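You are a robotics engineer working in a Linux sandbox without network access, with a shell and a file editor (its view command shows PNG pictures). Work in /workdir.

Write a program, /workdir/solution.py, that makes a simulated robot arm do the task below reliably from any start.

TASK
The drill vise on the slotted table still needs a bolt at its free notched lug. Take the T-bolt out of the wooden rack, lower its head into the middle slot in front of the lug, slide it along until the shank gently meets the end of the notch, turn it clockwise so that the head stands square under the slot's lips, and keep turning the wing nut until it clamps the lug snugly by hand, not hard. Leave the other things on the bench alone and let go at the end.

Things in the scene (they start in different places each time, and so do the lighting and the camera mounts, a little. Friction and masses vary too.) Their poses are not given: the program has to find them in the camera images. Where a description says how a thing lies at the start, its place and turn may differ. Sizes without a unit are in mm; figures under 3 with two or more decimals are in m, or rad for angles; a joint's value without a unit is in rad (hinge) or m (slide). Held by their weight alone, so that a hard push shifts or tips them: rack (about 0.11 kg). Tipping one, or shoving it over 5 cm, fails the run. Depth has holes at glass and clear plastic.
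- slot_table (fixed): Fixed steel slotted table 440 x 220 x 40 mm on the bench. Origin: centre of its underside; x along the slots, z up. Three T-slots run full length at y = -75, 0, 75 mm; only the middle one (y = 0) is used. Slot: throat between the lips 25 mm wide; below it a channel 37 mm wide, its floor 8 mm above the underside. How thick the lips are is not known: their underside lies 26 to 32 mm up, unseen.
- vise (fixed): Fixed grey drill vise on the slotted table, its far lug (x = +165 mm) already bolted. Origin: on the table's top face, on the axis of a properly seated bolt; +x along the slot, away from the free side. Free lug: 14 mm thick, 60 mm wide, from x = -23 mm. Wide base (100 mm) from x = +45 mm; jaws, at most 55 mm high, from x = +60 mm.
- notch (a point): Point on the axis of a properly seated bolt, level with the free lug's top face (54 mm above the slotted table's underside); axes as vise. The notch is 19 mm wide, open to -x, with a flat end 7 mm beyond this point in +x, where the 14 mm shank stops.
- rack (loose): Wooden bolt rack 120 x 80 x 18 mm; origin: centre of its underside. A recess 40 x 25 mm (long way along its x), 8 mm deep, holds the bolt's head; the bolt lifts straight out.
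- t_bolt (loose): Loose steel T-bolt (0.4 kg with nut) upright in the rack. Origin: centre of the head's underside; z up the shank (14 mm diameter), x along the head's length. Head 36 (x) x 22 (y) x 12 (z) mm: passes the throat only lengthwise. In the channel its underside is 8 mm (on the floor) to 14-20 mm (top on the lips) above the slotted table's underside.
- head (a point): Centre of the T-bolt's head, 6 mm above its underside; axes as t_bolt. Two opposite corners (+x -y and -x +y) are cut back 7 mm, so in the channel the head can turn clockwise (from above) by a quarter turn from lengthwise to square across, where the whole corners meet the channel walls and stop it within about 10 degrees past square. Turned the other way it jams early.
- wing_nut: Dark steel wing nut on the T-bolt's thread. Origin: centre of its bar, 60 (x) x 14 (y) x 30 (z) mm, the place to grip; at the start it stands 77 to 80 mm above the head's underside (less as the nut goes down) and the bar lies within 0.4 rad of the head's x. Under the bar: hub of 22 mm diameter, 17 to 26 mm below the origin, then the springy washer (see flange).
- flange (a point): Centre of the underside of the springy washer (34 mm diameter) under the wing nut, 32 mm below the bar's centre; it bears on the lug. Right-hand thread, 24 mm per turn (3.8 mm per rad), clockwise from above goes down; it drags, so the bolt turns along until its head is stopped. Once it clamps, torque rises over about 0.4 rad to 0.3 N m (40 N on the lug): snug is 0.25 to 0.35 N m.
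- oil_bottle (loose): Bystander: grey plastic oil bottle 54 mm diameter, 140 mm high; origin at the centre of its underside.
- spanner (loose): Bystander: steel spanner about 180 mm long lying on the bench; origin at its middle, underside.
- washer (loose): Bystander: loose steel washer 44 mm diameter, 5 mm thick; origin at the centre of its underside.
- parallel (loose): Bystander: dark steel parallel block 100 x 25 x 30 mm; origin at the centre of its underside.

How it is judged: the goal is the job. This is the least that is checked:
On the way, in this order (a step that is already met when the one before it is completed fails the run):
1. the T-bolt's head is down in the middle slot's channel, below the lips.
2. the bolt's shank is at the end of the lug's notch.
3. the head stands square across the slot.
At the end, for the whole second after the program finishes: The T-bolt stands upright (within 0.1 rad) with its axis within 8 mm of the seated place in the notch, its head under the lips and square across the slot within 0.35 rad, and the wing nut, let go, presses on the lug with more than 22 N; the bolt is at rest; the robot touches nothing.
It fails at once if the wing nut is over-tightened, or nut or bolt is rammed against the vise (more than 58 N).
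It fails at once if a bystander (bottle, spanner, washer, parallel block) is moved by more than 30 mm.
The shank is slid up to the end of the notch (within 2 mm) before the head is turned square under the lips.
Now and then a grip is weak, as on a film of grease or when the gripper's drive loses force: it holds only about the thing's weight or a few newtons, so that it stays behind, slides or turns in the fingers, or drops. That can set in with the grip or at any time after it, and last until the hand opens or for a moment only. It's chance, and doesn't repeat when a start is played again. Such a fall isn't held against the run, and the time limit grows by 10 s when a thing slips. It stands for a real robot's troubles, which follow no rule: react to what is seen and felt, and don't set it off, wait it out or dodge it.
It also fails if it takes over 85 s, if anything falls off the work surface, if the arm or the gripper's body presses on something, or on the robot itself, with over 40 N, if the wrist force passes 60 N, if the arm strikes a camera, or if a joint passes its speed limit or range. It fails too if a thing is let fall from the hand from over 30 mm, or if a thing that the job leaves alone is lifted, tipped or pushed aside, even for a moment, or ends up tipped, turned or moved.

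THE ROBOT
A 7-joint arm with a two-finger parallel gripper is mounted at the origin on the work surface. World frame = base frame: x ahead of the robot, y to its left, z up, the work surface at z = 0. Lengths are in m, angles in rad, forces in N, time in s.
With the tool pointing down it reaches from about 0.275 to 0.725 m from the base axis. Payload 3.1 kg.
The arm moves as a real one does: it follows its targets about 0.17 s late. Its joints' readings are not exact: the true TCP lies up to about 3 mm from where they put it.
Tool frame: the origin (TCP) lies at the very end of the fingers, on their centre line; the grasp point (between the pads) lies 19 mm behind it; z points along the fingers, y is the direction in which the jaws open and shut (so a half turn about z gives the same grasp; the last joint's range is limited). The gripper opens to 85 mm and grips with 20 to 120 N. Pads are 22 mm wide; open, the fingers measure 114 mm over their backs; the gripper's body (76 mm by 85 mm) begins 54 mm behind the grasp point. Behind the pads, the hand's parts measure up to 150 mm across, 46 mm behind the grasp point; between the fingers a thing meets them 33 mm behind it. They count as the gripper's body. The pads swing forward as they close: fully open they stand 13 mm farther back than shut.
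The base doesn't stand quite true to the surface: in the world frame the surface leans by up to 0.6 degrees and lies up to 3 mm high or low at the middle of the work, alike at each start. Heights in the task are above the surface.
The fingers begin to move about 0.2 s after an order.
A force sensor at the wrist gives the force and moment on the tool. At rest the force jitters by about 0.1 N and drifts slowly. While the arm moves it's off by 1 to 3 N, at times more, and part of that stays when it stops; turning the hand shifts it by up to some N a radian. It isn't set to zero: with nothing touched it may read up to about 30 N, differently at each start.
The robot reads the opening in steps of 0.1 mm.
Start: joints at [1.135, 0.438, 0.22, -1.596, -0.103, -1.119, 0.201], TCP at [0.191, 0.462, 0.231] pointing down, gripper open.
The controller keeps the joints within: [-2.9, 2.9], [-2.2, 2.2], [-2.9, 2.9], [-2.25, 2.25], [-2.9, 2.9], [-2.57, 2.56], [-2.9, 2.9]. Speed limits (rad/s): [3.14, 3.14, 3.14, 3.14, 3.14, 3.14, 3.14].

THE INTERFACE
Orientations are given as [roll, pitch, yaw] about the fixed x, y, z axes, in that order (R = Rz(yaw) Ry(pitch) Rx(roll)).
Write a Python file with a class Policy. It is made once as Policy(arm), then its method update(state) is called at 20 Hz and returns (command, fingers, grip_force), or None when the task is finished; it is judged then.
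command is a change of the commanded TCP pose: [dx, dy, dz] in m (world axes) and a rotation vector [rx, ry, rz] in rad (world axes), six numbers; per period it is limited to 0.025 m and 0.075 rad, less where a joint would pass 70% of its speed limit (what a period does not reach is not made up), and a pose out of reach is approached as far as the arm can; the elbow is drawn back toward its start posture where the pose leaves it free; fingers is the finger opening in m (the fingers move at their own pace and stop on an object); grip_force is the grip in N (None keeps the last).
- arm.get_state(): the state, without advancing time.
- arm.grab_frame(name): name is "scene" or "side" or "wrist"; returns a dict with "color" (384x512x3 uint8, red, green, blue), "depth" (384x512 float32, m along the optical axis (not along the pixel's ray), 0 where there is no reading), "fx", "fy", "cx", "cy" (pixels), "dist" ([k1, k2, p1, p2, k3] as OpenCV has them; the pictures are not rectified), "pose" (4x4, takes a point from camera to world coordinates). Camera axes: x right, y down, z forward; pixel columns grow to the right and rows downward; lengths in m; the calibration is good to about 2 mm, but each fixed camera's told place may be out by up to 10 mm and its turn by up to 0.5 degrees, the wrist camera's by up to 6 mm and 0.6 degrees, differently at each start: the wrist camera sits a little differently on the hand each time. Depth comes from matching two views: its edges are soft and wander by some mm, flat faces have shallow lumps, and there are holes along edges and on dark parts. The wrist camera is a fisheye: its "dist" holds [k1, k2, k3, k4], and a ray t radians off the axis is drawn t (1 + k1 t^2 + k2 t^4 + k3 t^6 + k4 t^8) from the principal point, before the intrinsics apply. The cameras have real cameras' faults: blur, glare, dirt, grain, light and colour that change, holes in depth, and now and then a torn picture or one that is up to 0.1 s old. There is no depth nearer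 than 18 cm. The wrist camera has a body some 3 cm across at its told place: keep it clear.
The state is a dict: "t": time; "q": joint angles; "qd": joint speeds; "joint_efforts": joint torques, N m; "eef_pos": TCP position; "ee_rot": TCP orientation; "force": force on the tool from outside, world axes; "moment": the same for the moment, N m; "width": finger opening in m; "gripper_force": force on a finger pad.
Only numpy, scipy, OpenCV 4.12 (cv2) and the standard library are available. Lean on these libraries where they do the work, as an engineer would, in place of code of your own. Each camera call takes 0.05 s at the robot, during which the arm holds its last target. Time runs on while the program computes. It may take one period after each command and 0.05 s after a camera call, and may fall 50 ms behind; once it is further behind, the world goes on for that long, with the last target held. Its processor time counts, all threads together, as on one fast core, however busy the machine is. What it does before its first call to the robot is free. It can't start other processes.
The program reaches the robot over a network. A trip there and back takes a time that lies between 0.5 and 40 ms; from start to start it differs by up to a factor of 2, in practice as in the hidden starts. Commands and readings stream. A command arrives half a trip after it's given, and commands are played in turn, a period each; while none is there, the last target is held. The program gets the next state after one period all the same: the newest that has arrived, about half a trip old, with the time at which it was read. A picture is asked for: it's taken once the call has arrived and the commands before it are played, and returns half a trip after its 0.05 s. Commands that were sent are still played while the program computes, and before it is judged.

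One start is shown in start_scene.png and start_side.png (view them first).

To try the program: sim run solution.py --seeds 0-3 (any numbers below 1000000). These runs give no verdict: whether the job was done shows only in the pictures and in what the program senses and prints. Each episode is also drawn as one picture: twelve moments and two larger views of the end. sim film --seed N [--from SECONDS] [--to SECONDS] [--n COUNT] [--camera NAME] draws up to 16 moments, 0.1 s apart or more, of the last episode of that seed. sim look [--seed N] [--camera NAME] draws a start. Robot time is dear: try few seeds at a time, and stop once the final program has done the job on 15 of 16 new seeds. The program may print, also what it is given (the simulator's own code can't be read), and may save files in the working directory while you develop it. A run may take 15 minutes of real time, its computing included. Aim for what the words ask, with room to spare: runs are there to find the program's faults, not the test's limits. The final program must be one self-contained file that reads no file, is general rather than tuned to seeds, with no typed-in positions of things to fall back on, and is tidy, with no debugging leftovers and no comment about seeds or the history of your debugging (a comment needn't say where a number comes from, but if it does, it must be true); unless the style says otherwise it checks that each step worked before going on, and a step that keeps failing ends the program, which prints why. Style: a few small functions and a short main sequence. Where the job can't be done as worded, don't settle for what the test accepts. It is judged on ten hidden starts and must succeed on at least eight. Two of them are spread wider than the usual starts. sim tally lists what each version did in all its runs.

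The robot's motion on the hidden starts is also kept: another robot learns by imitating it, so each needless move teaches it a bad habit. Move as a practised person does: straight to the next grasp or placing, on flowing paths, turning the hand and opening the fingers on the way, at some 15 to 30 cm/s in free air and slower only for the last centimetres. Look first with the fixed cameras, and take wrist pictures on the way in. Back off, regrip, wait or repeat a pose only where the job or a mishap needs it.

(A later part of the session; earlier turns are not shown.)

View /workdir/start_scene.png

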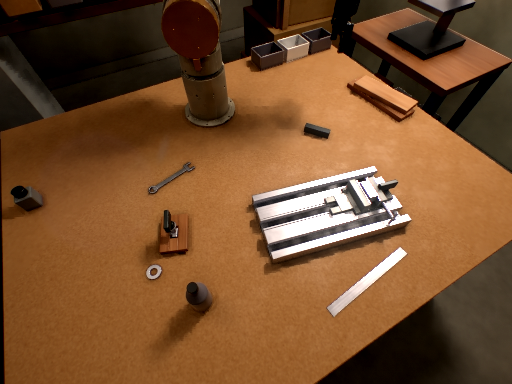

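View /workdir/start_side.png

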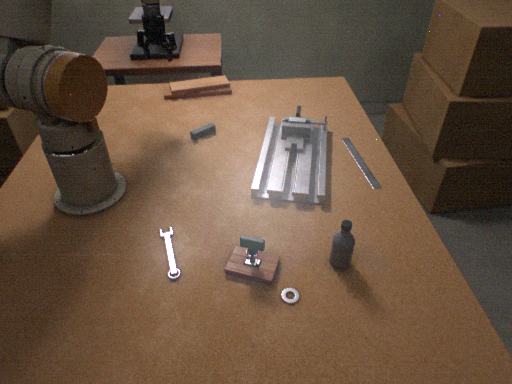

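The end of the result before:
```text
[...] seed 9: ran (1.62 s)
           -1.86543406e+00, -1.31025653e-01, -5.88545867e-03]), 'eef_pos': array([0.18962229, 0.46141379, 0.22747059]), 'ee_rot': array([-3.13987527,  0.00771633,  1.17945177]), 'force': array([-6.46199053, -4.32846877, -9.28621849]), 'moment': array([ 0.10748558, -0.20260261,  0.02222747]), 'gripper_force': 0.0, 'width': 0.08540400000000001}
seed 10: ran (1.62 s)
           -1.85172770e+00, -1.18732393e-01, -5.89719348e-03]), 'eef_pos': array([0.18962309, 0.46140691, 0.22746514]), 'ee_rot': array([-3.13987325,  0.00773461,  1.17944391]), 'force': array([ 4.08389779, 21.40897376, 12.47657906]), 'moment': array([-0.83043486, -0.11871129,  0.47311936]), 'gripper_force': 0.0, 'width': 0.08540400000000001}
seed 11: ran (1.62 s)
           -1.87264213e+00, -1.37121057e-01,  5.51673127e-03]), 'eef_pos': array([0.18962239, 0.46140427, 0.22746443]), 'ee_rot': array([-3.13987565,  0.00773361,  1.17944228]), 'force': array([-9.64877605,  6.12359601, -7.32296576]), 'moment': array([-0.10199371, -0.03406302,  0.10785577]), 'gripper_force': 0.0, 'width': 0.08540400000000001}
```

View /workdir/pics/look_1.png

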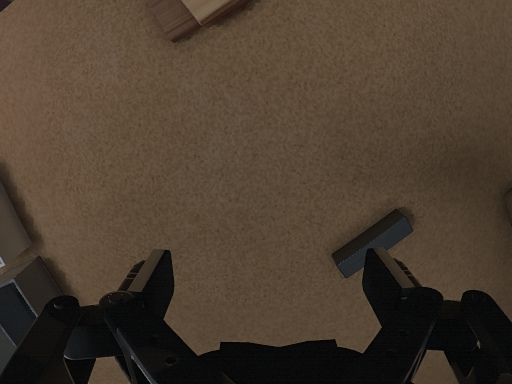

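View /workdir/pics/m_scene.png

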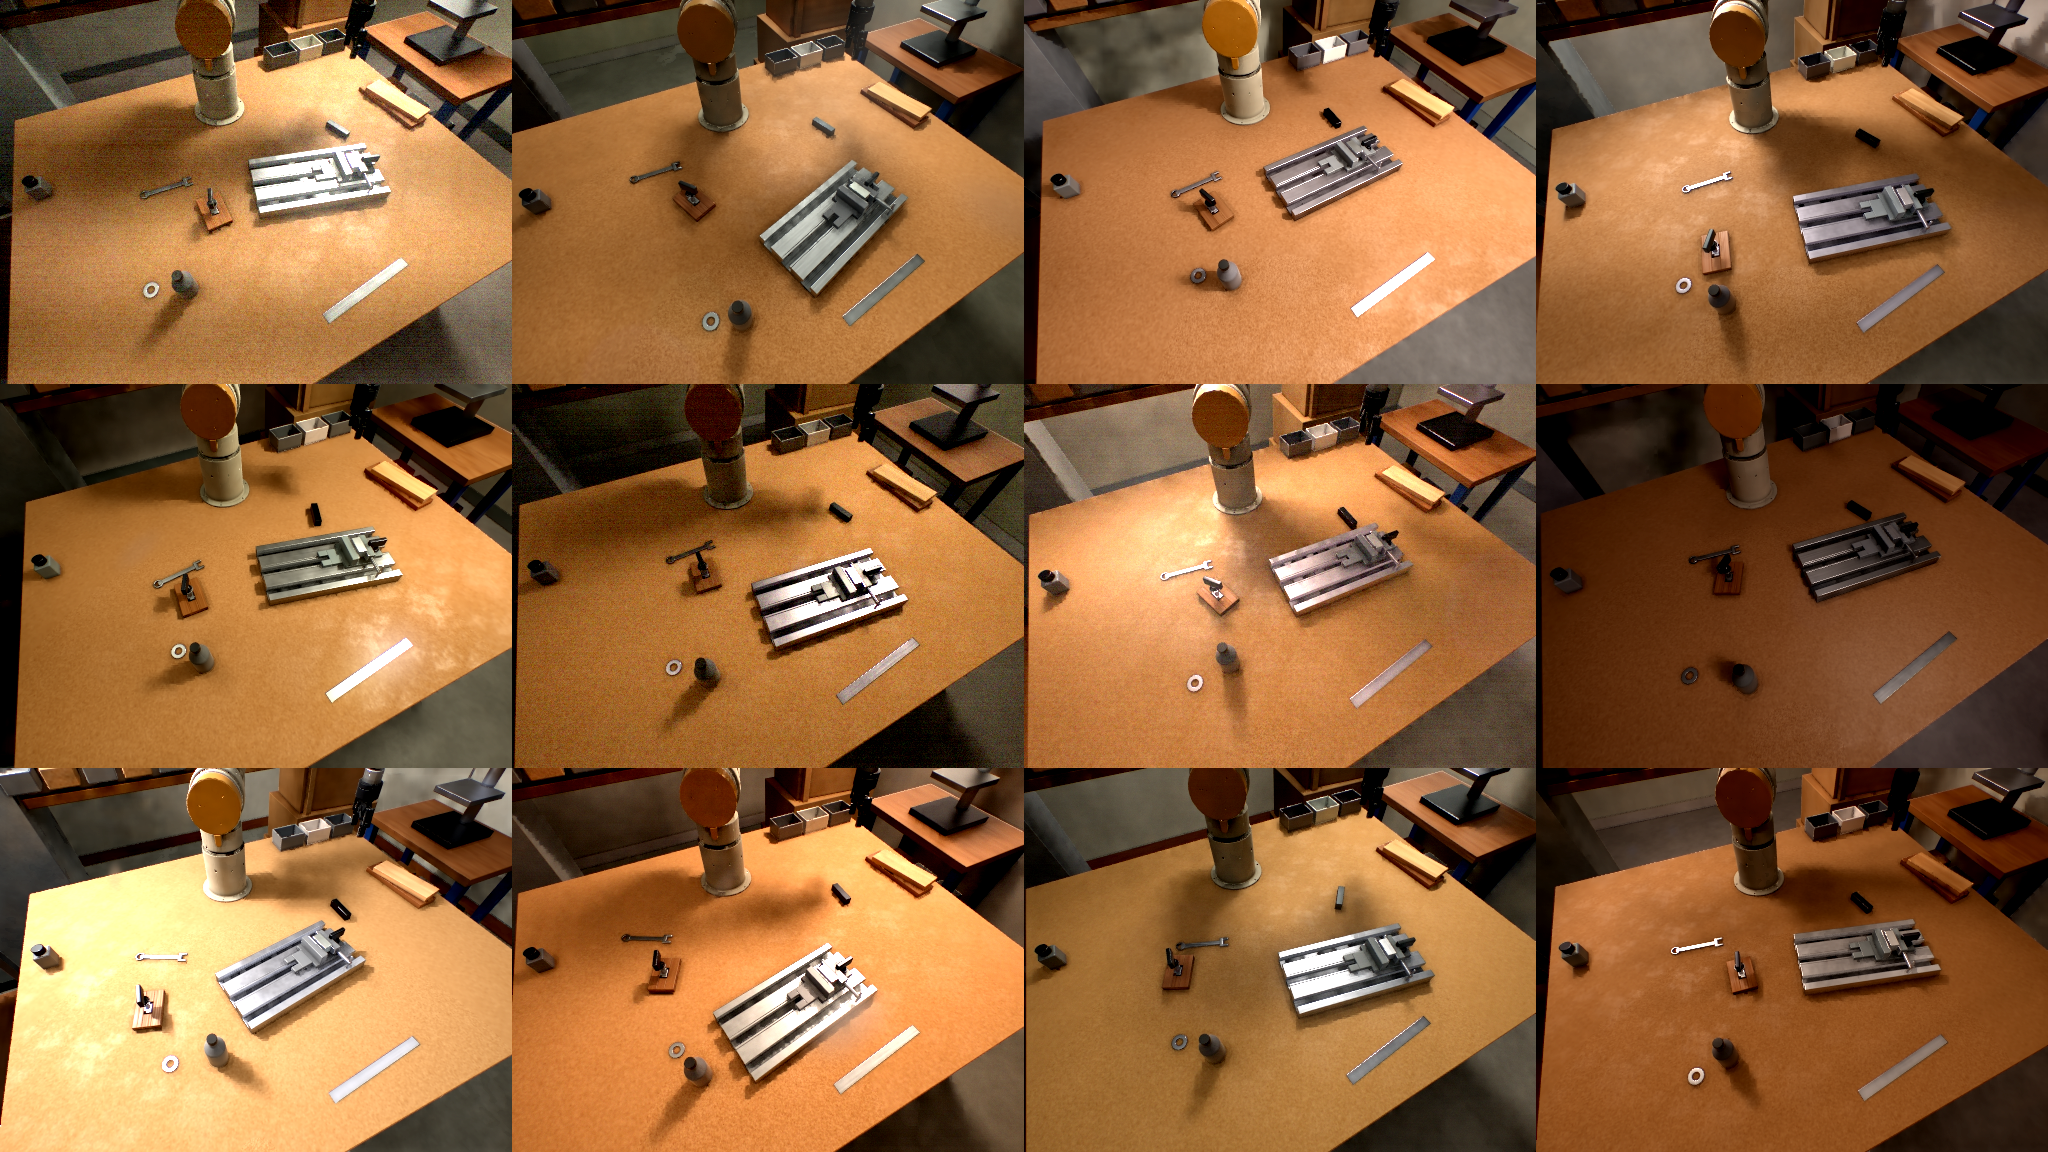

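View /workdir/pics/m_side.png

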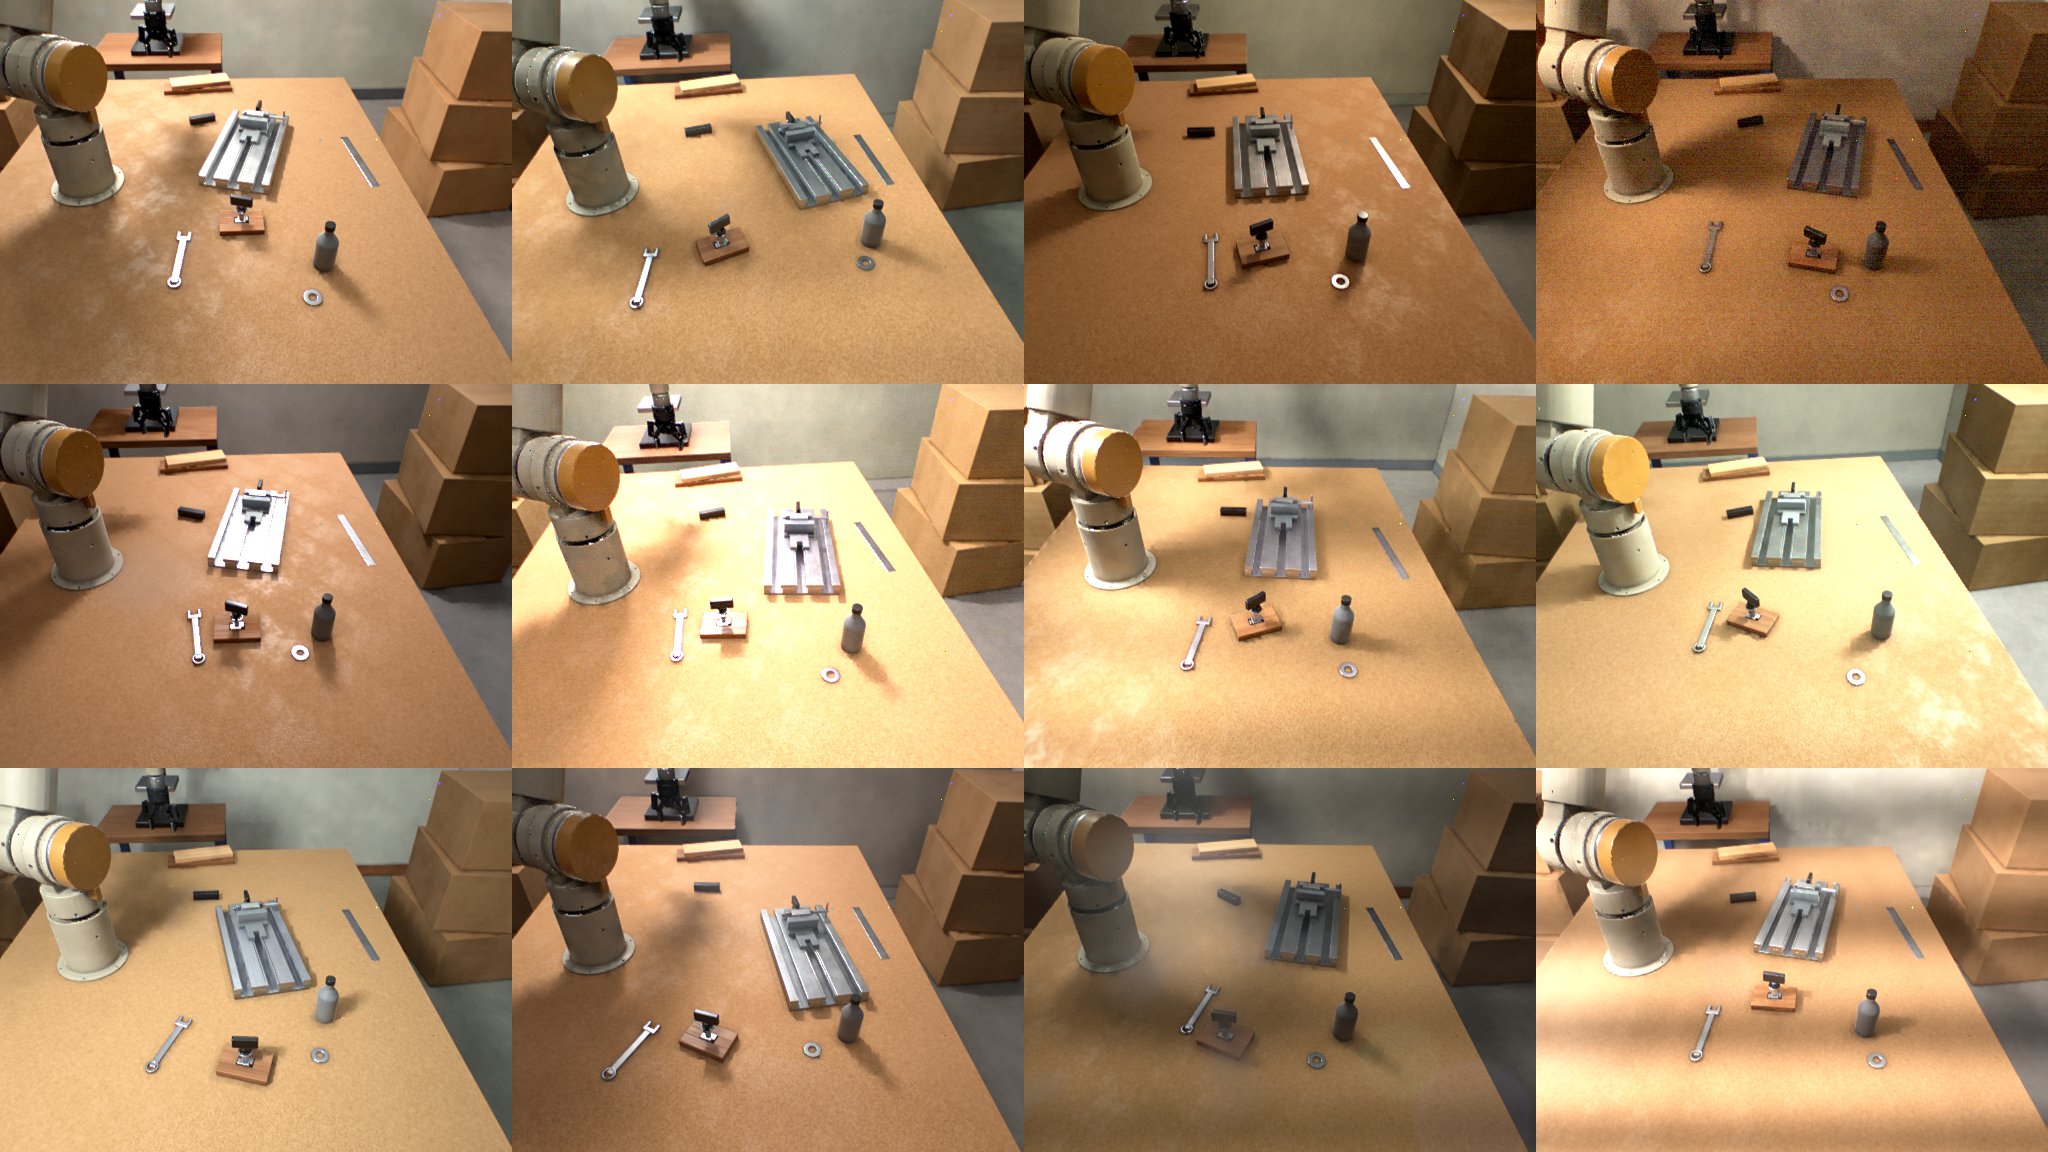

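```bash
cd /workdir; cat > viz.py <<'E'
import pickle,cv2,numpy as np,sys
def cloud(f,fish=False):
    h,w=f['depth'].shape
    u,v=np.meshgrid(np.arange(w,dtype=np.float64),np.arange(h,dtype=np.float64))
    K=np.array([[f['fx'],0,f['cx']],[0,f['fy'],f['cy']],[0,0,1]])
    p=np.stack([u,v],-1).reshape(-1,1,2)
    n=(cv2.fisheye.undistortPoints(p,K,np.array(f['dist'])) if len(f['dist'])==4 else cv2.undistortPoints(p,K,np.array(f['dist']))).reshape(h,w,2)
    d=f['depth']
    P=np.dstack([n*d[...,None],d])@f['pose'][:3,:3].T+f['pose'][:3,3]
    P[d==0]=np.nan
    return P
def hcol(z,lo=-.01,hi=.12):
    im=cv2.applyColorMap(np.clip((np.nan_to_num(z)-lo)/(hi-lo)*255,0,255).astype(np.uint8),cv2.COLORMAP_TURBO); im[np.isnan(z)]=0
    return im
if __name__=='__main__':
  rows=[]
  for i in (0,5,7):
    d=pickle.load(open(f'data/s{i:02d}.pkl','rb'))
    r=[]
    for c in('scene','side'):
        r.append(cv2.resize(hcol(cloud(d[c][0])[...,2])[70:340,100:440],None,fx=2.5,fy=2.5,interpolation=cv2.INTER_NEAREST))
    rows.append(np.hstack(r))
  cv2.imwrite('pics/h.png',np.vstack(rows))
  d=pickle.load(open(f'data/s01.pkl','rb'))
  cv2.imwrite('pics/w.png',np.hstack([hcol(cloud(d['wrist'][k])[...,2],-.01,.03) for k in (0,1)]))
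  from scipy.spatial.transform import Rotation as R
  for i in range(12):
    d=pickle.load(open(f'data/s{i:02d}.pkl','rb'))
    st=d['st'];T=np.eye(4);T[:3,:3]=R.from_euler('xyz',st['ee_rot']).as_matrix();T[:3,3]=st['eef_pos']
    X=np.linalg.inv(T)@d['wrist'][0]['pose']
    print(X[:3,3].round(4),R.from_matrix(X[:3,:3]).as_euler('xyz').round(4))
E
python3 viz.py
```

View /workdir/pics/h.png

View /workdir/pics/w.png

```text
[ 0.0685 -0.0112 -0.1426] [-2.7600e-01 -4.0000e-04  1.5721e+00]
[ 0.0685 -0.0112 -0.1426] [-2.7600e-01 -4.0000e-04  1.5722e+00]
[ 0.0685 -0.0112 -0.1426] [-2.7600e-01 -4.0000e-04  1.5721e+00]
[ 0.0685 -0.0112 -0.1427] [-2.7600e-01 -4.0000e-04  1.5722e+00]
[ 0.0685 -0.0112 -0.1427] [-2.7600e-01 -4.0000e-04  1.5722e+00]
[ 0.0685 -0.0112 -0.1427] [-2.7600e-01 -4.0000e-04  1.5722e+00]
[ 0.0685 -0.0112 -0.1427] [-2.7600e-01 -4.0000e-04  1.5722e+00]
[ 0.0685 -0.0112 -0.1427] [-2.7600e-01 -4.0000e-04  1.5722e+00]
[ 0.0685 -0.0112 -0.1427] [-2.7600e-01 -4.0000e-04  1.5722e+00]
[ 0.0685 -0.0112 -0.1427] [-2.7600e-01 -4.0000e-04  1.5722e+00]
[ 0.0685 -0.0112 -0.1427] [-2.7600e-01 -4.0000e-04  1.5722e+00]
[ 0.0685 -0.0112 -0.1427] [-2.7600e-01 -4.0000e-04  1.5722e+00]
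```

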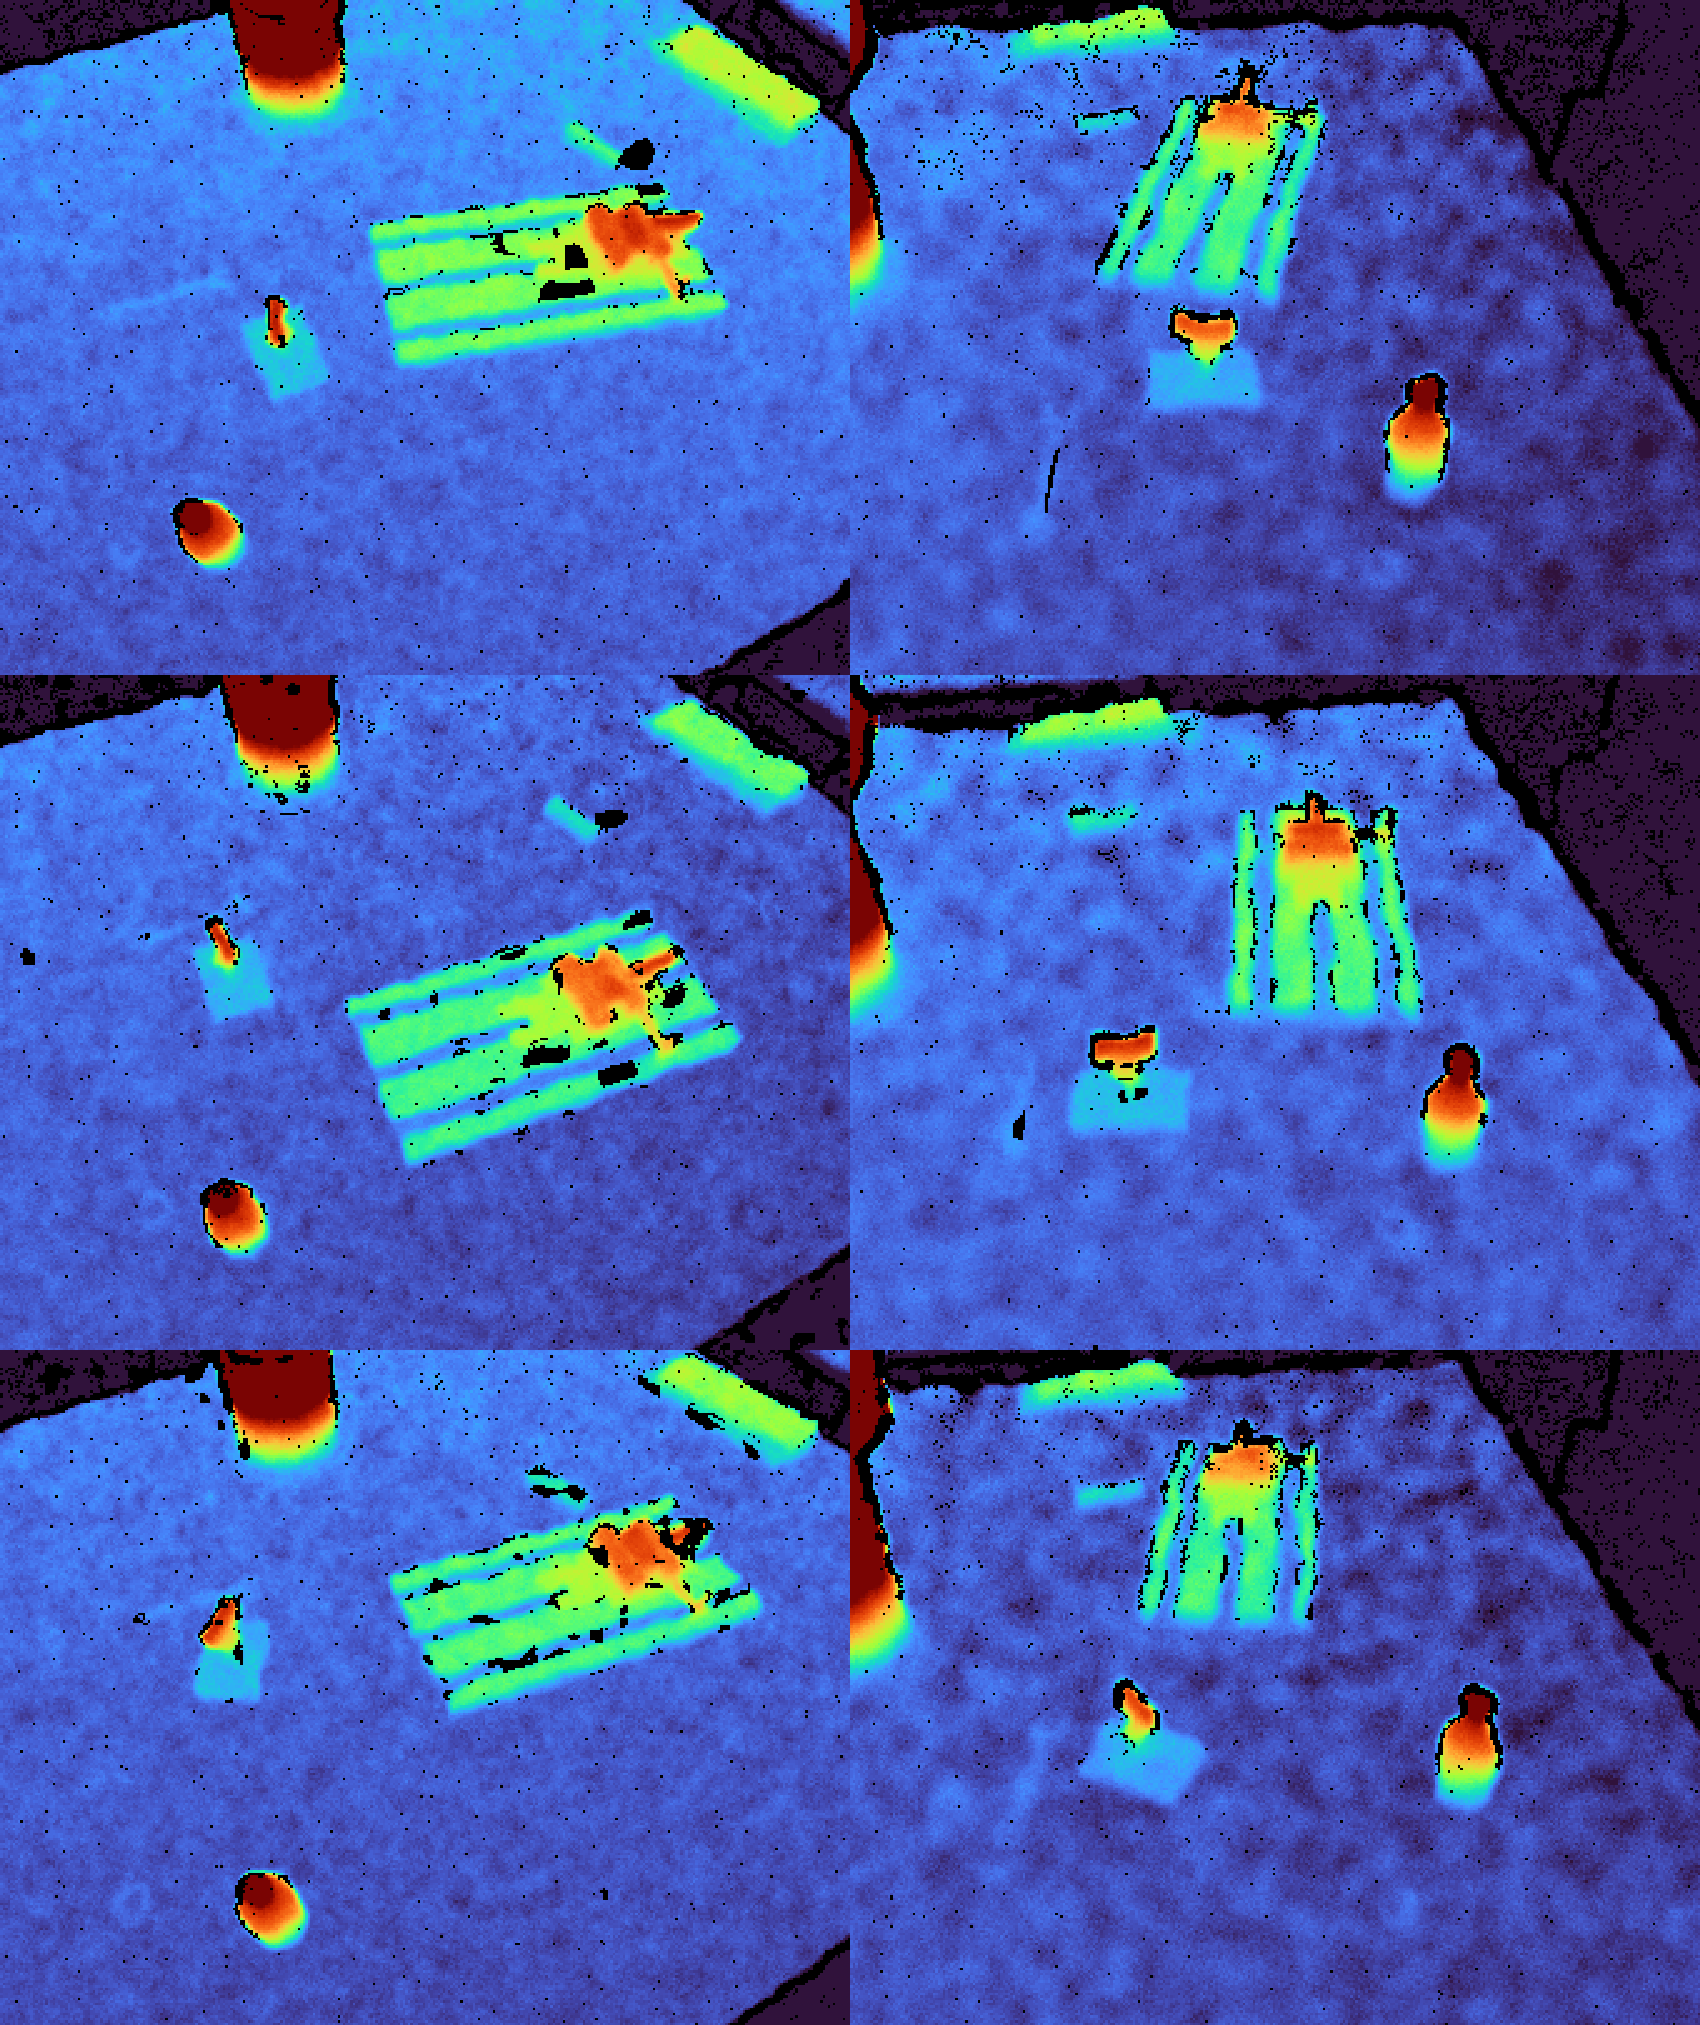

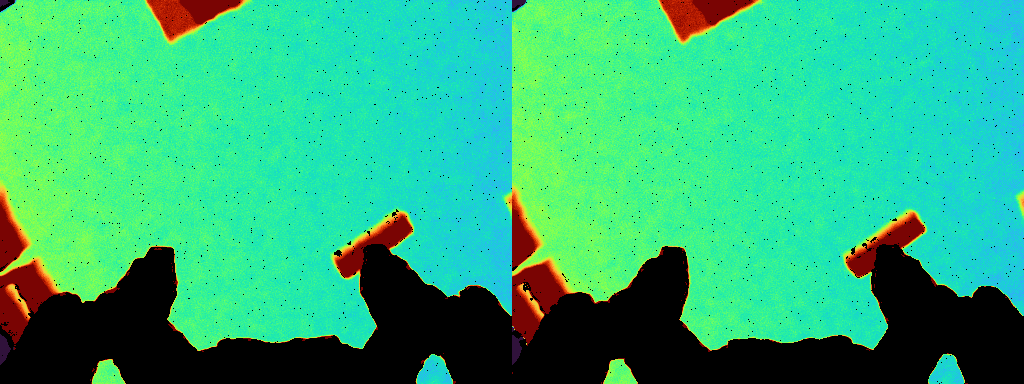

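```bash
cd /workdir; cat > coarse.py <<'E'
import numpy as np, cv2, pickle, time
from scipy import ndimage
from viz import cloud,hcol
def fit_plane(P,tol=(0.015,0.008,0.004,0.004),c=(0,0,0)):
    c=np.array(c,float);A=np.c_[P[:,:2],np.ones(len(P))]
    for t in tol:
        m=np.abs(P[:,2]-A@c)<t
        c=np.linalg.lstsq(A[m],P[m,2],rcond=None)[0]
    return c
if __name__=='__main__':
  ims=[]
  for i in range(12):
    d=pickle.load(open(f'data/s{i:02d}.pkl','rb'))
    r=[]
    for cam in('scene','side','wrist'):
        P=cloud(d[cam][0]).reshape(-1,3);P=P[~np.isnan(P[:,0])]
        if cam!='wrist':P=P[(P[:,0]>.15)&(P[:,0]<.85)&(abs(P[:,1])<.6)]
        c=fit_plane(P[::7]);print(cam,c[:2].round(4),round(c@[.5,0,1],4),end=' ')
        if cam=='wrist':continue
        h=P[:,2]-P[:,:2]@c[:2]-c[2]
        ij=((P[:,:2]-[.15,-.6])/.004).astype(int)
        H=np.full((175,300),-1.);np.maximum.at(H,(ij[:,0],ij[:,1]),h);H[H==-1]=np.nan
        r.append(hcol(H))
    print()
    ims.append(np.hstack(r))
  cv2.imwrite('pics/h.png',cv2.resize(np.vstack([np.hstack(ims[k*2:k*2+2]) for k in range(6)]),None,fx=1.6,fy=1.6,interpolation=cv2.INTER_NEAREST))
E
python3 coarse.py
```

View /workdir/pics/h.png

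```text
scene [-0.0113  0.0076] 0.0085 side [-0.0126  0.0058] 0.0023 wrist [-0.0146  0.0051] 0.0005 
scene [-0.0034  0.0062] -0.0029 side [-0.0096  0.0003] -0.0071 wrist [-0.0094  0.0022] 0.0005 
scene [-0.0032 -0.0008] -0.003 side [-0.0045 -0.0063] -0.0108 wrist [-0.0115  0.0028] 0.0018 
scene [-0.009   0.0025] 0.0072 side [-0.009   0.0066] 0.0019 wrist [-0.0093  0.0016] -0.0035 
scene [-0.0045  0.0099] -0.0011 side [0.0021 0.005 ] 0.0005 wrist [-0.0016  0.0021] 0.001 
scene [-0.0083 -0.0021] 0.0034 side [-0.0034  0.0055] 0.006 wrist [-0.0053  0.0038] -0.0006 
scene [-0.0014  0.0023] 0.0032 side [-0.0002  0.0008] -0.0025 wrist [-0.0103  0.0021] 0.0044 
scene [-0.01    0.0039] 0.0043 side [-0.0056  0.0019] 0.0008 wrist [-0.0067 -0.0028] 0.0048 
scene [-0.0006 -0.0049] -0.0077 side [-0.0089 -0.0034] -0.0004 wrist [-0.0019  0.    ] 0.0057 
scene [-0.0022  0.0076] 0.0039 side [-0.0096  0.0083] -0.0011 wrist [-0.0022  0.0088] 0.003 
scene [-0.0006  0.0049] -0.0005 side [-0.009   0.0078] 0.0069 wrist [-0.0109  0.0055] -0.005 
scene [-0.0088 -0.0003] -0.001 side [-0.0062  0.0032] 0.0034 wrist [ 0.0012 -0.0012] 0.0031
```

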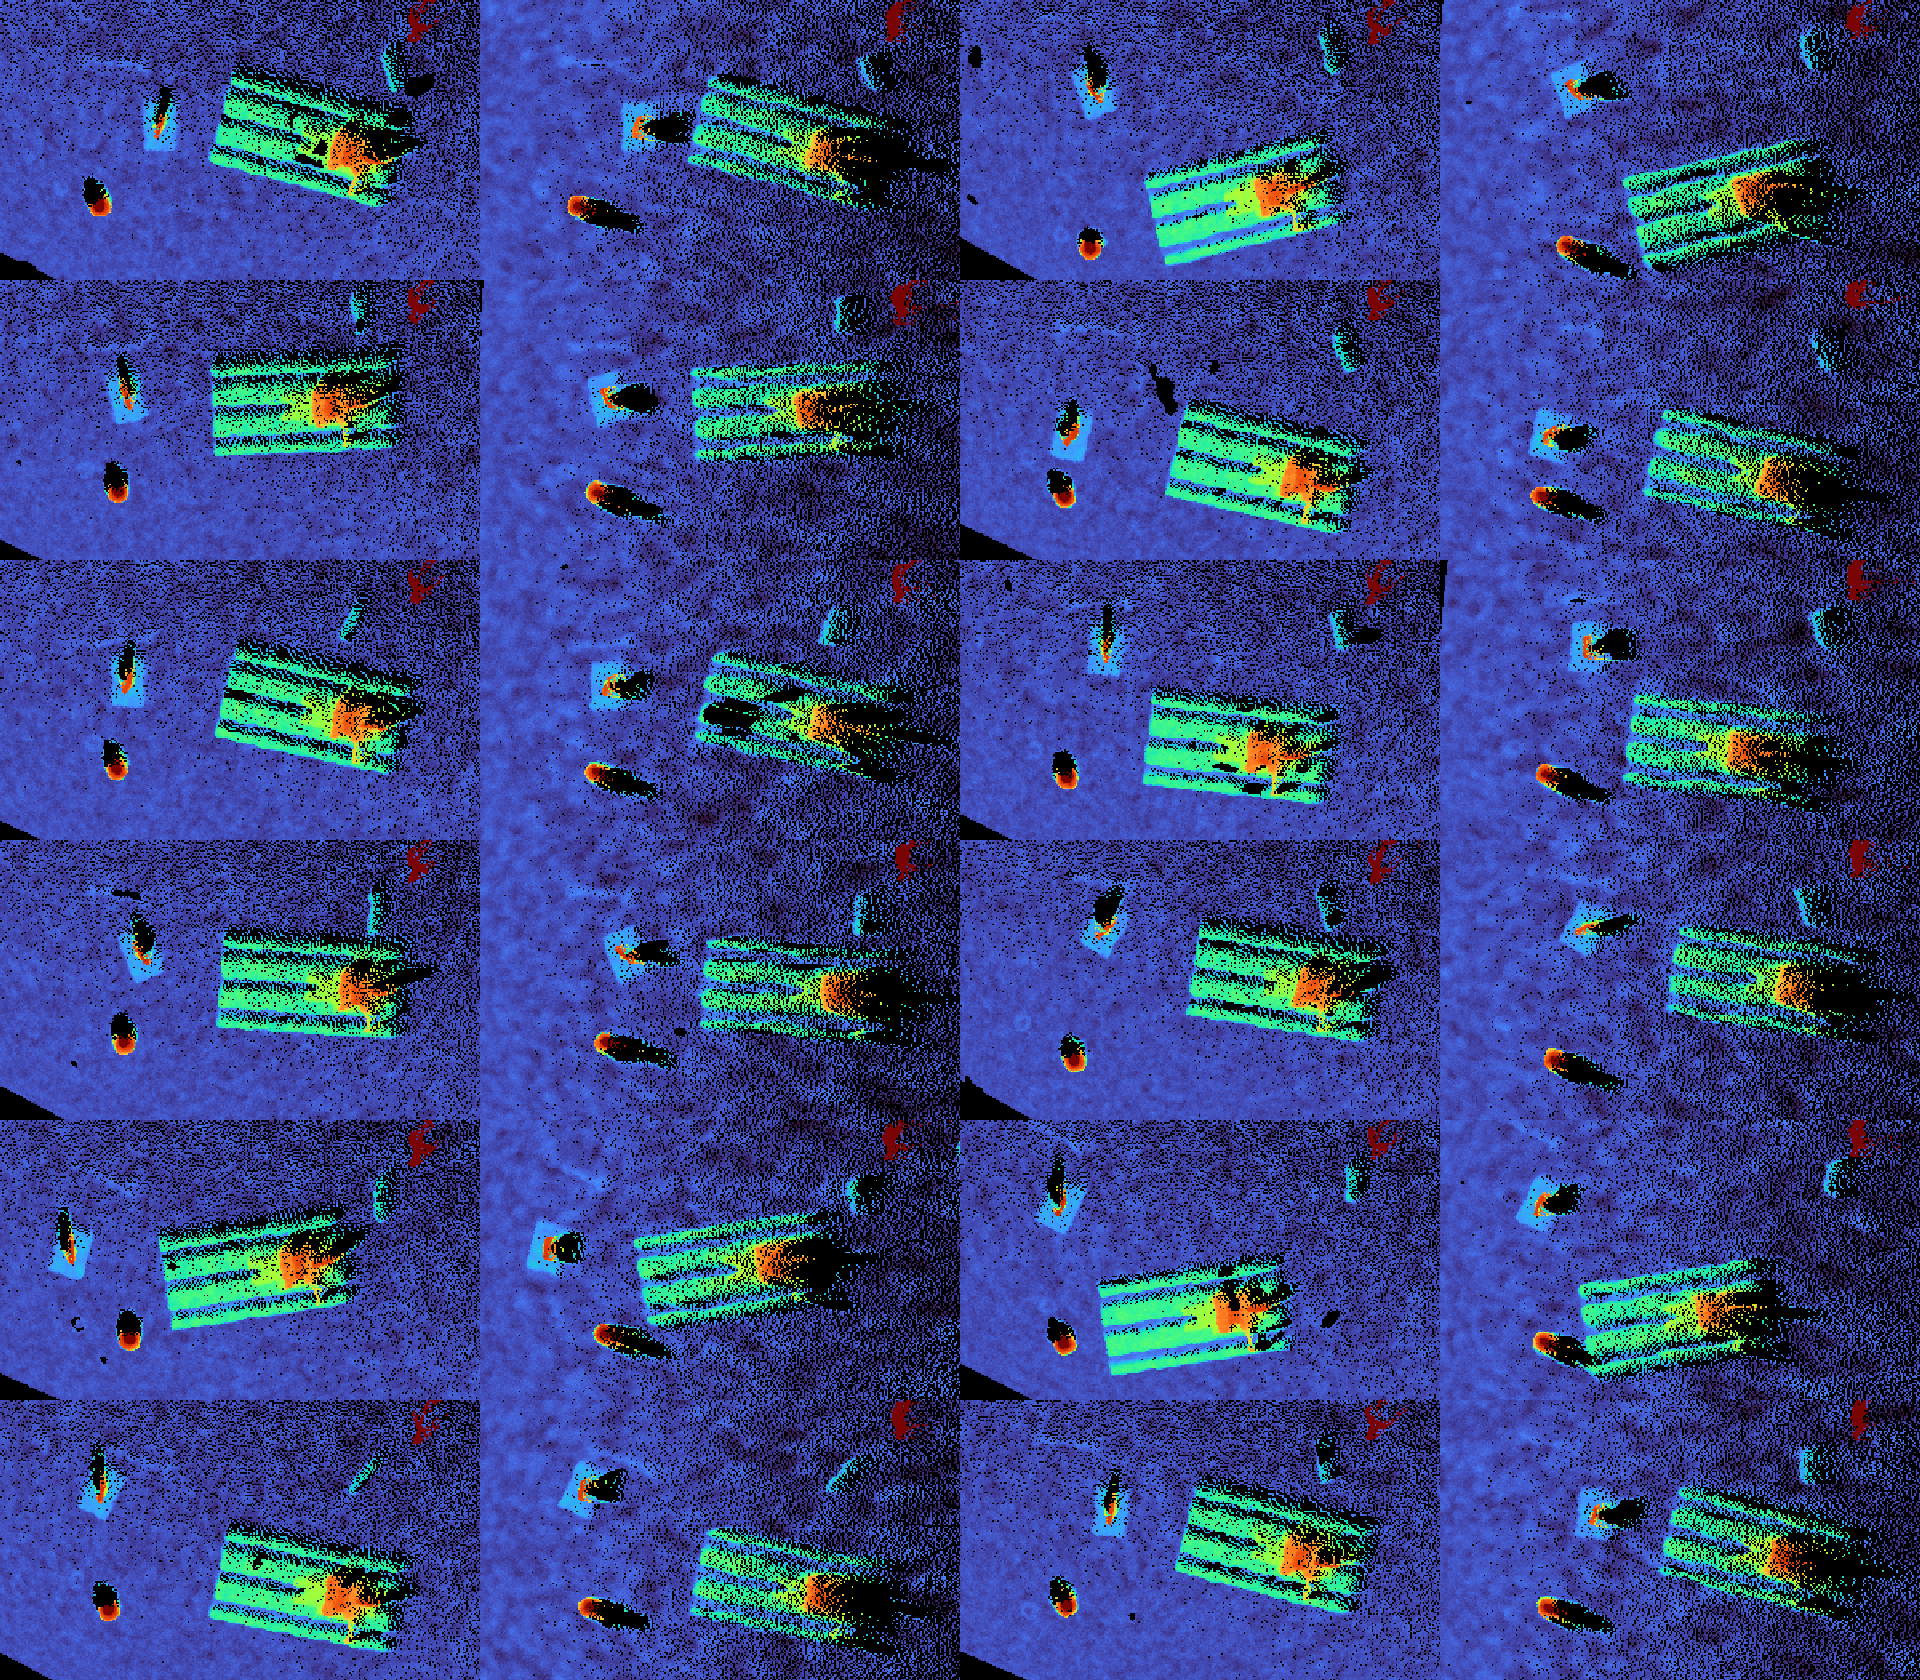

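```bash
cd /workdir; cat > base.py <<'E'
import numpy as np, cv2
from scipy import ndimage, optimize
from scipy.spatial.transform import Rotation as Rot
DT=0.05
_rays={}
def rays(f):
    key=(f['fx'],f['cx'])
    if key not in _rays:
        h,w=f['depth'].shape
        p=np.dstack(np.meshgrid(np.arange(w,dtype=float),np.arange(h,dtype=float))).reshape(-1,1,2)
        K=np.array([[f['fx'],0,f['cx']],[0,f['fy'],f['cy']],[0,0,1]])
        und=cv2.fisheye.undistortPoints if len(f['dist'])==4 else cv2.undistortPoints
        _rays[key]=np.dstack([und(p,K,np.array(f['dist'])).reshape(h,w,2),np.ones((h,w))])
    return _rays[key]
def cloud(f,step=1):
    d=f['depth'][::step,::step];ok=d>0
    return (rays(f)[::step,::step][ok]*d[ok,None])@f['pose'][:3,:3].T+f['pose'][:3,3]
def fit_plane(P,c,tols):
    c=np.array(c,float);A=np.c_[P[:,:2],np.ones(len(P))]
    for t in tols:
        m=np.abs(P[:,2]-A@c)<t
        c=np.linalg.lstsq(A[m],P[m,2],rcond=None)[0]
    return c
def rot2(a): return np.array([[np.cos(a),-np.sin(a)],[np.sin(a),np.cos(a)]])
def wrap(a,per=2*np.pi): return (a+per/2)%per-per/2
def rect(xy):
    c,(w,h),a=cv2.minAreaRect(xy.astype(np.float32));a=np.radians(a)
    if w<h:w,h,a=h,w,a+np.pi/2
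    return np.array(c),w,h,wrap(a,np.pi)
def survey(frames):
    Ps=[]
    for f in frames:
        P=cloud(f);r=np.hypot(P[:,0],P[:,1]);P=P[(r>.17)&(r<.95)&(P[:,0]>.05)&(abs(P[:,2]-.07)<.1)]
        c=fit_plane(P[::11],(0,0,0),(.02,.008,.004));P[:,2]-=P[:,:2]@c[:2]+c[2];Ps.append(P[P[:,2]>.011])
    P=np.vstack(Ps);ij=((P[:,:2]+[0,1])/.005).astype(int)
    g=np.zeros((200,400),np.uint8);g[ij[:,0],ij[:,1]]=1
    g=cv2.morphologyEx(g,cv2.MORPH_CLOSE,np.ones((3,3)));g=cv2.morphologyEx(g,cv2.MORPH_OPEN,np.ones((3,3)))
    lab,n=ndimage.label(g);L=lab[ij[:,0],ij[:,1]]
    out={}
    B=[P[L==k] for k in range(1,n+1)];B=[b for b in B if len(b)>100]
    T=max(B,key=lambda b:np.sum(abs(b[:,2]-.04)<.005))
    c,w,h,a=rect(T[abs(T[:,2]-.04)<.005,:2])
    q=(T[:,:2]-c)@rot2(a)
    if np.median(q[T[:,2]>.075,0])<0:a=wrap(a+np.pi);q=-q
    jaw=np.percentile(q[(T[:,2]>.07)&(abs(q[:,1])<.04),0],5)
    out['table']=(c,w,h,a,jaw)
    for b in B:
        low=b[abs(b[:,2]-.018)<.004];top=np.percentile(b[:,2],99)
        if b is not T and .08<top<.12 and len(low)>100:
            hi=b[b[:,2]>.08]
            out.setdefault('rack',[]).append((rect(low[:,:2]),rect(hi[:,:2]),top))
    return out
if __name__=='__main__':
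    import pickle,time
    np.set_printoptions(precision=3,suppress=True,legacy='1.25')
    for i in range(12):
        d=pickle.load(open(f'data/s{i:02d}.pkl','rb'));t=time.time()
        o=survey([d['scene'][0],d['side'][0]]);print(i,round(time.time()-t,3),np.hstack(o['table']),[np.hstack([*r[0],*r[1],r[2]]) for r in o['rack']])
E
python3 base.py
cat base.py | sed '/^if __name__/,$d' > explore.py; cat >> explore.py <<'E'
import pickle,os
def down(yaw): return Rot.from_euler('xyz',[np.pi,0,yaw])
class Policy:
    def __init__(s,arm):
        s.arm=arm;s.log=[];s.frames=[];s.g=s.main();s.open=.085;s.force=60
    def update(s,st):
        s.st=st
        try: c=next(s.g)
        except StopIteration:
            n=len(os.listdir('/workdir/d2'))
            pickle.dump((s.log,s.frames),open(f'/workdir/d2/e{n:02d}.pkl','wb'));return None
        s.log.append(dict(st,p=s.p.copy(),yaw=s.R.as_euler('xyz')[2]))
        return c,s.open,s.force
    def step(s,p,R):
        c=np.r_[p-s.p,(R*s.R.inv()).as_rotvec()];s.p=np.array(p);s.R=R
        return c
    def move(s,p,yaw,v=.25):
        p0,R0=s.p,s.R;p=np.array(p);w=(down(yaw)*R0.inv()).as_rotvec()
        T=max(1.6*np.linalg.norm(p-p0)/v,1.6*np.linalg.norm(w)/1.2,.4);n=int(T/DT)+1
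        for k in range(1,n+1):
            u=k/n;u=u*u*(3-2*u)
            yield s.step(p0+u*(p-p0),Rot.from_rotvec(w*u)*R0)
    def wait(s,T):
        for k in range(int(T/DT)): yield np.zeros(6)
    def snap(s,tag,n=2):
        for k in range(n): s.frames.append((tag,s.arm.grab_frame('wrist'),s.arm.get_state()))
    def main(s):
        s.p=s.st['eef_pos'].copy();s.R=Rot.from_euler('xyz',s.st['ee_rot'])
        o=survey([s.arm.grab_frame('scene'),s.arm.grab_frame('side')]);print(o)
        s.snap('start',1)
        c,w,h,a,jaw=o['table'];rk,bar,top=o['rack'][0]
        yield from s.move([*rk[0],.2],rk[3])
        s.snap('rack_moving',1)
        yield from s.wait(.5);s.snap('rack200')
        yield from s.move([*rk[0],.16],rk[3]);yield from s.wait(.5);s.snap('rack160')
        P=cloud(s.frames[-1][1]);P=P[(np.linalg.norm(P[:,:2]-rk[0],axis=1)<.05)];zt=np.percentile(P[:,2],97);P=P[P[:,2]>zt-.006]
        b=rect(P[:,:2]);print('bar',b,zt)
        s.open=.045
        yield from s.move([*b[0],zt-.025],b[3],.1);yield from s.wait(.3);s.snap('pre',1)
        s.open=0
        yield from s.wait(1.2);s.snap('grip')
        yield from s.move([*b[0],.16],b[3],.15);yield from s.wait(.4);s.snap('lift')
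        e=c+rot2(a)@[jaw-.06-.055,0];ya=a+b[3]-rk[3]
        yield from s.move([*e,.16],ya);yield from s.wait(.5);s.snap('slot160')
        yield from s.move([*e,.125],ya);yield from s.wait(.5);s.snap('slot125')
        yield from s.move([*e,.20],ya)
        for k in range(3): yield from s.move([*e,.20],ya-1.1*(k+1));yield from s.wait(.5)
        s.snap('turned',1)
E
mkdir -p d2; sim run explore.py --seeds 0-3
```

```text
0 0.13 [0.504 0.171 0.468 0.225 1.314 0.058] [array([ 0.465, -0.199,  0.118,  0.092, -0.006,  0.465, -0.199,  0.063,
        0.035, -0.288,  0.1  ])]
1 0.051 [0.654 0.105 0.463 0.233 1.773 0.041] [array([ 0.374, -0.26 ,  0.125,  0.097,  0.322,  0.377, -0.26 ,  0.073,
        0.027,  0.763,  0.103])]
2 0.049 [0.468 0.163 0.464 0.231 1.61  0.021] [array([ 0.44 , -0.281,  0.132,  0.091,  0.307,  0.438, -0.278,  0.07 ,
        0.03 ,  0.357,  0.102])]
3 0.047 [0.627 0.151 0.446 0.227 1.333 0.055] [array([ 0.534, -0.324,  0.127,  0.09 , -0.24 ,  0.532, -0.322,  0.063,
        0.027, -0.791,  0.102])]
4 0.048 [0.535 0.19  0.477 0.229 1.345 0.045] [array([ 0.453, -0.259,  0.139,  0.135, -1.498,  0.455, -0.278,  0.067,
        0.032, -0.154,  0.099])]
5 0.045 [0.622 0.093 0.45  0.225 1.464 0.029] [array([ 0.371, -0.225,  0.128,  0.099, -0.053,  0.37 , -0.232,  0.06 ,
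        0.036,  0.389,  0.101])]
6 0.081 [0.523 0.175 0.455 0.23  1.522 0.076] [array([ 0.432, -0.238,  0.125,  0.099,  0.362,  0.436, -0.235,  0.084,
        0.037,  0.968,  0.104])]
7 0.045 [0.508 0.196 0.444 0.226 1.42  0.047] [array([ 0.376, -0.227,  0.124,  0.114, -0.436,  0.367, -0.236,  0.064,
        0.029, -1.062,  0.099])]
8 0.081 [0.526 0.033 0.471 0.232 1.723 0.064] [array([ 0.467, -0.425,  0.144,  0.123, -0.514,  0.471, -0.427,  0.07 ,
        0.032, -0.177,  0.102])]
9 0.084 [ 0.643 -0.026  0.471  0.229  1.721  0.068] [array([ 0.357, -0.344,  0.135,  0.089, -0.451,  0.359, -0.344,  0.066,
        0.031, -0.332,  0.104])]
10 0.043 [0.627 0.161 0.445 0.229 1.372 0.054] [array([ 0.375, -0.345,  0.128,  0.083, -0.409,  0.372, -0.339,  0.072,
        0.033, -0.111,  0.103])]
11 0.055 [0.527 0.185 0.457 0.227 1.331 0.028] [array([ 0.434, -0.216,  0.126,  0.106, -0.273,  0.429, -0.209,  0.07 ,
        0.038, -0.284,  0.101])]
seed 0: ran (22.41 s, 0.06 s of it while the program computed)
  peaks (forces smoothed over 0.04 s; joint_speed as a share of its limit): {'wrist_N': 6.66, 'joint_speed': 0.32}
  printed:
    {'table': (array([0.50290132, 0.16521284]), 0.4504562020301819, 0.22533032298088074, np.float64(1.3140181960730368), np.float64(0.06366717925889753)), 'rack': [((array([ 0.46648085, -0.19733684]), 0.1208440288901329, 0.09224057197570801, np.float64(0.014174425230594645)), (array([ 0.46682945, -0.20039459]), 0.05819341912865639, 0.036443762481212616, np.float64(-0.10955578934313515)), np.float64(0.1006006138460955))]}
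    bar (array([ 0.46926019, -0.19966547]), 0.058066628873348236, 0.014772849157452583, np.float64(-0.28905590944972914)) 0.10683377158639501
seed 1: ran (23.16 s)
  peaks (forces smoothed over 0.04 s; joint_speed as a share of its limit): {'wrist_N': 10.49, 'joint_speed': 0.33}
  printed:
    {'table': (array([0.6537748 , 0.10651927]), 0.4600089490413666, 0.22921067476272583, np.float64(1.7902063126813097), np.float64(0.03714729963502216)), 'rack': [((array([ 0.37411943, -0.25989991]), 0.12488070875406265, 0.09586092829704285, np.float64(0.3149872754313985)), (array([ 0.3758744 , -0.25833261]), 0.0734146237373352, 0.03352024778723717, np.float64(0.6522060870105606)), np.float64(0.1028042740523924))]}
    bar (array([ 0.37180305, -0.25846955]), 0.059716902673244476, 0.013862116262316704, np.float64(0.6078914193667782)) 0.10761942738011275
seed 2: ran (23.5 s)
  peaks (forces smoothed over 0.04 s; joint_speed as a share of its limit): {'wrist_N': 6.72, 'joint_speed': 0.32}
  printed:
    {'table': (array([0.53297901, 0.18489754]), 0.4636421501636505, 0.2270601987838745, np.float64(1.3558362167738975), np.float64(0.05025506648664648)), 'rack': [((array([ 0.45366883, -0.27781314]), 0.1362176388502121, 0.09032837301492691, np.float64(0.013069564998699379)), (array([ 0.45526081, -0.27657211]), 0.0659983679652214, 0.031012054532766342, np.float64(-0.3235350571346576)), np.float64(0.09896861266273281))]}
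    bar (array([ 0.45366624, -0.28711402]), 0.0593668632209301, 0.014781144447624683, np.float64(-0.36213424818399353)) 0.10285930592526232
seed 3: ran (22.92 s)
  peaks (forces smoothed over 0.04 s; joint_speed as a share of its limit): {'wrist_N': 21.06, 'joint_speed': 0.32}
  printed:
    {'table': (array([0.46818656, 0.15580696]), 0.4503273367881775, 0.23097915947437286, np.float64(1.6197573366911344), np.float64(0.028357989042011394)), 'rack': [((array([ 0.43516982, -0.2659426 ]), 0.1324230581521988, 0.11910142749547958, np.float64(0.25019867473552115)), (array([ 0.43979314, -0.27693713]), 0.07386720180511475, 0.028604833409190178, np.float64(0.31228107100020086)), np.float64(0.10150961157679642))]}
    bar (array([ 0.44234264, -0.28368008]), 0.05966966226696968, 0.014516131952404976, np.float64(0.3874519219819683)) 0.10872538093283526
seed 0 drawn, picture: /workdir/pics/film_16_0.png
seed 1 drawn, picture: /workdir/pics/film_16_1.png
seed 2 drawn, picture: /workdir/pics/film_16_2.png
seed 3 drawn, picture: /workdir/pics/film_16_3.png
4 run
```

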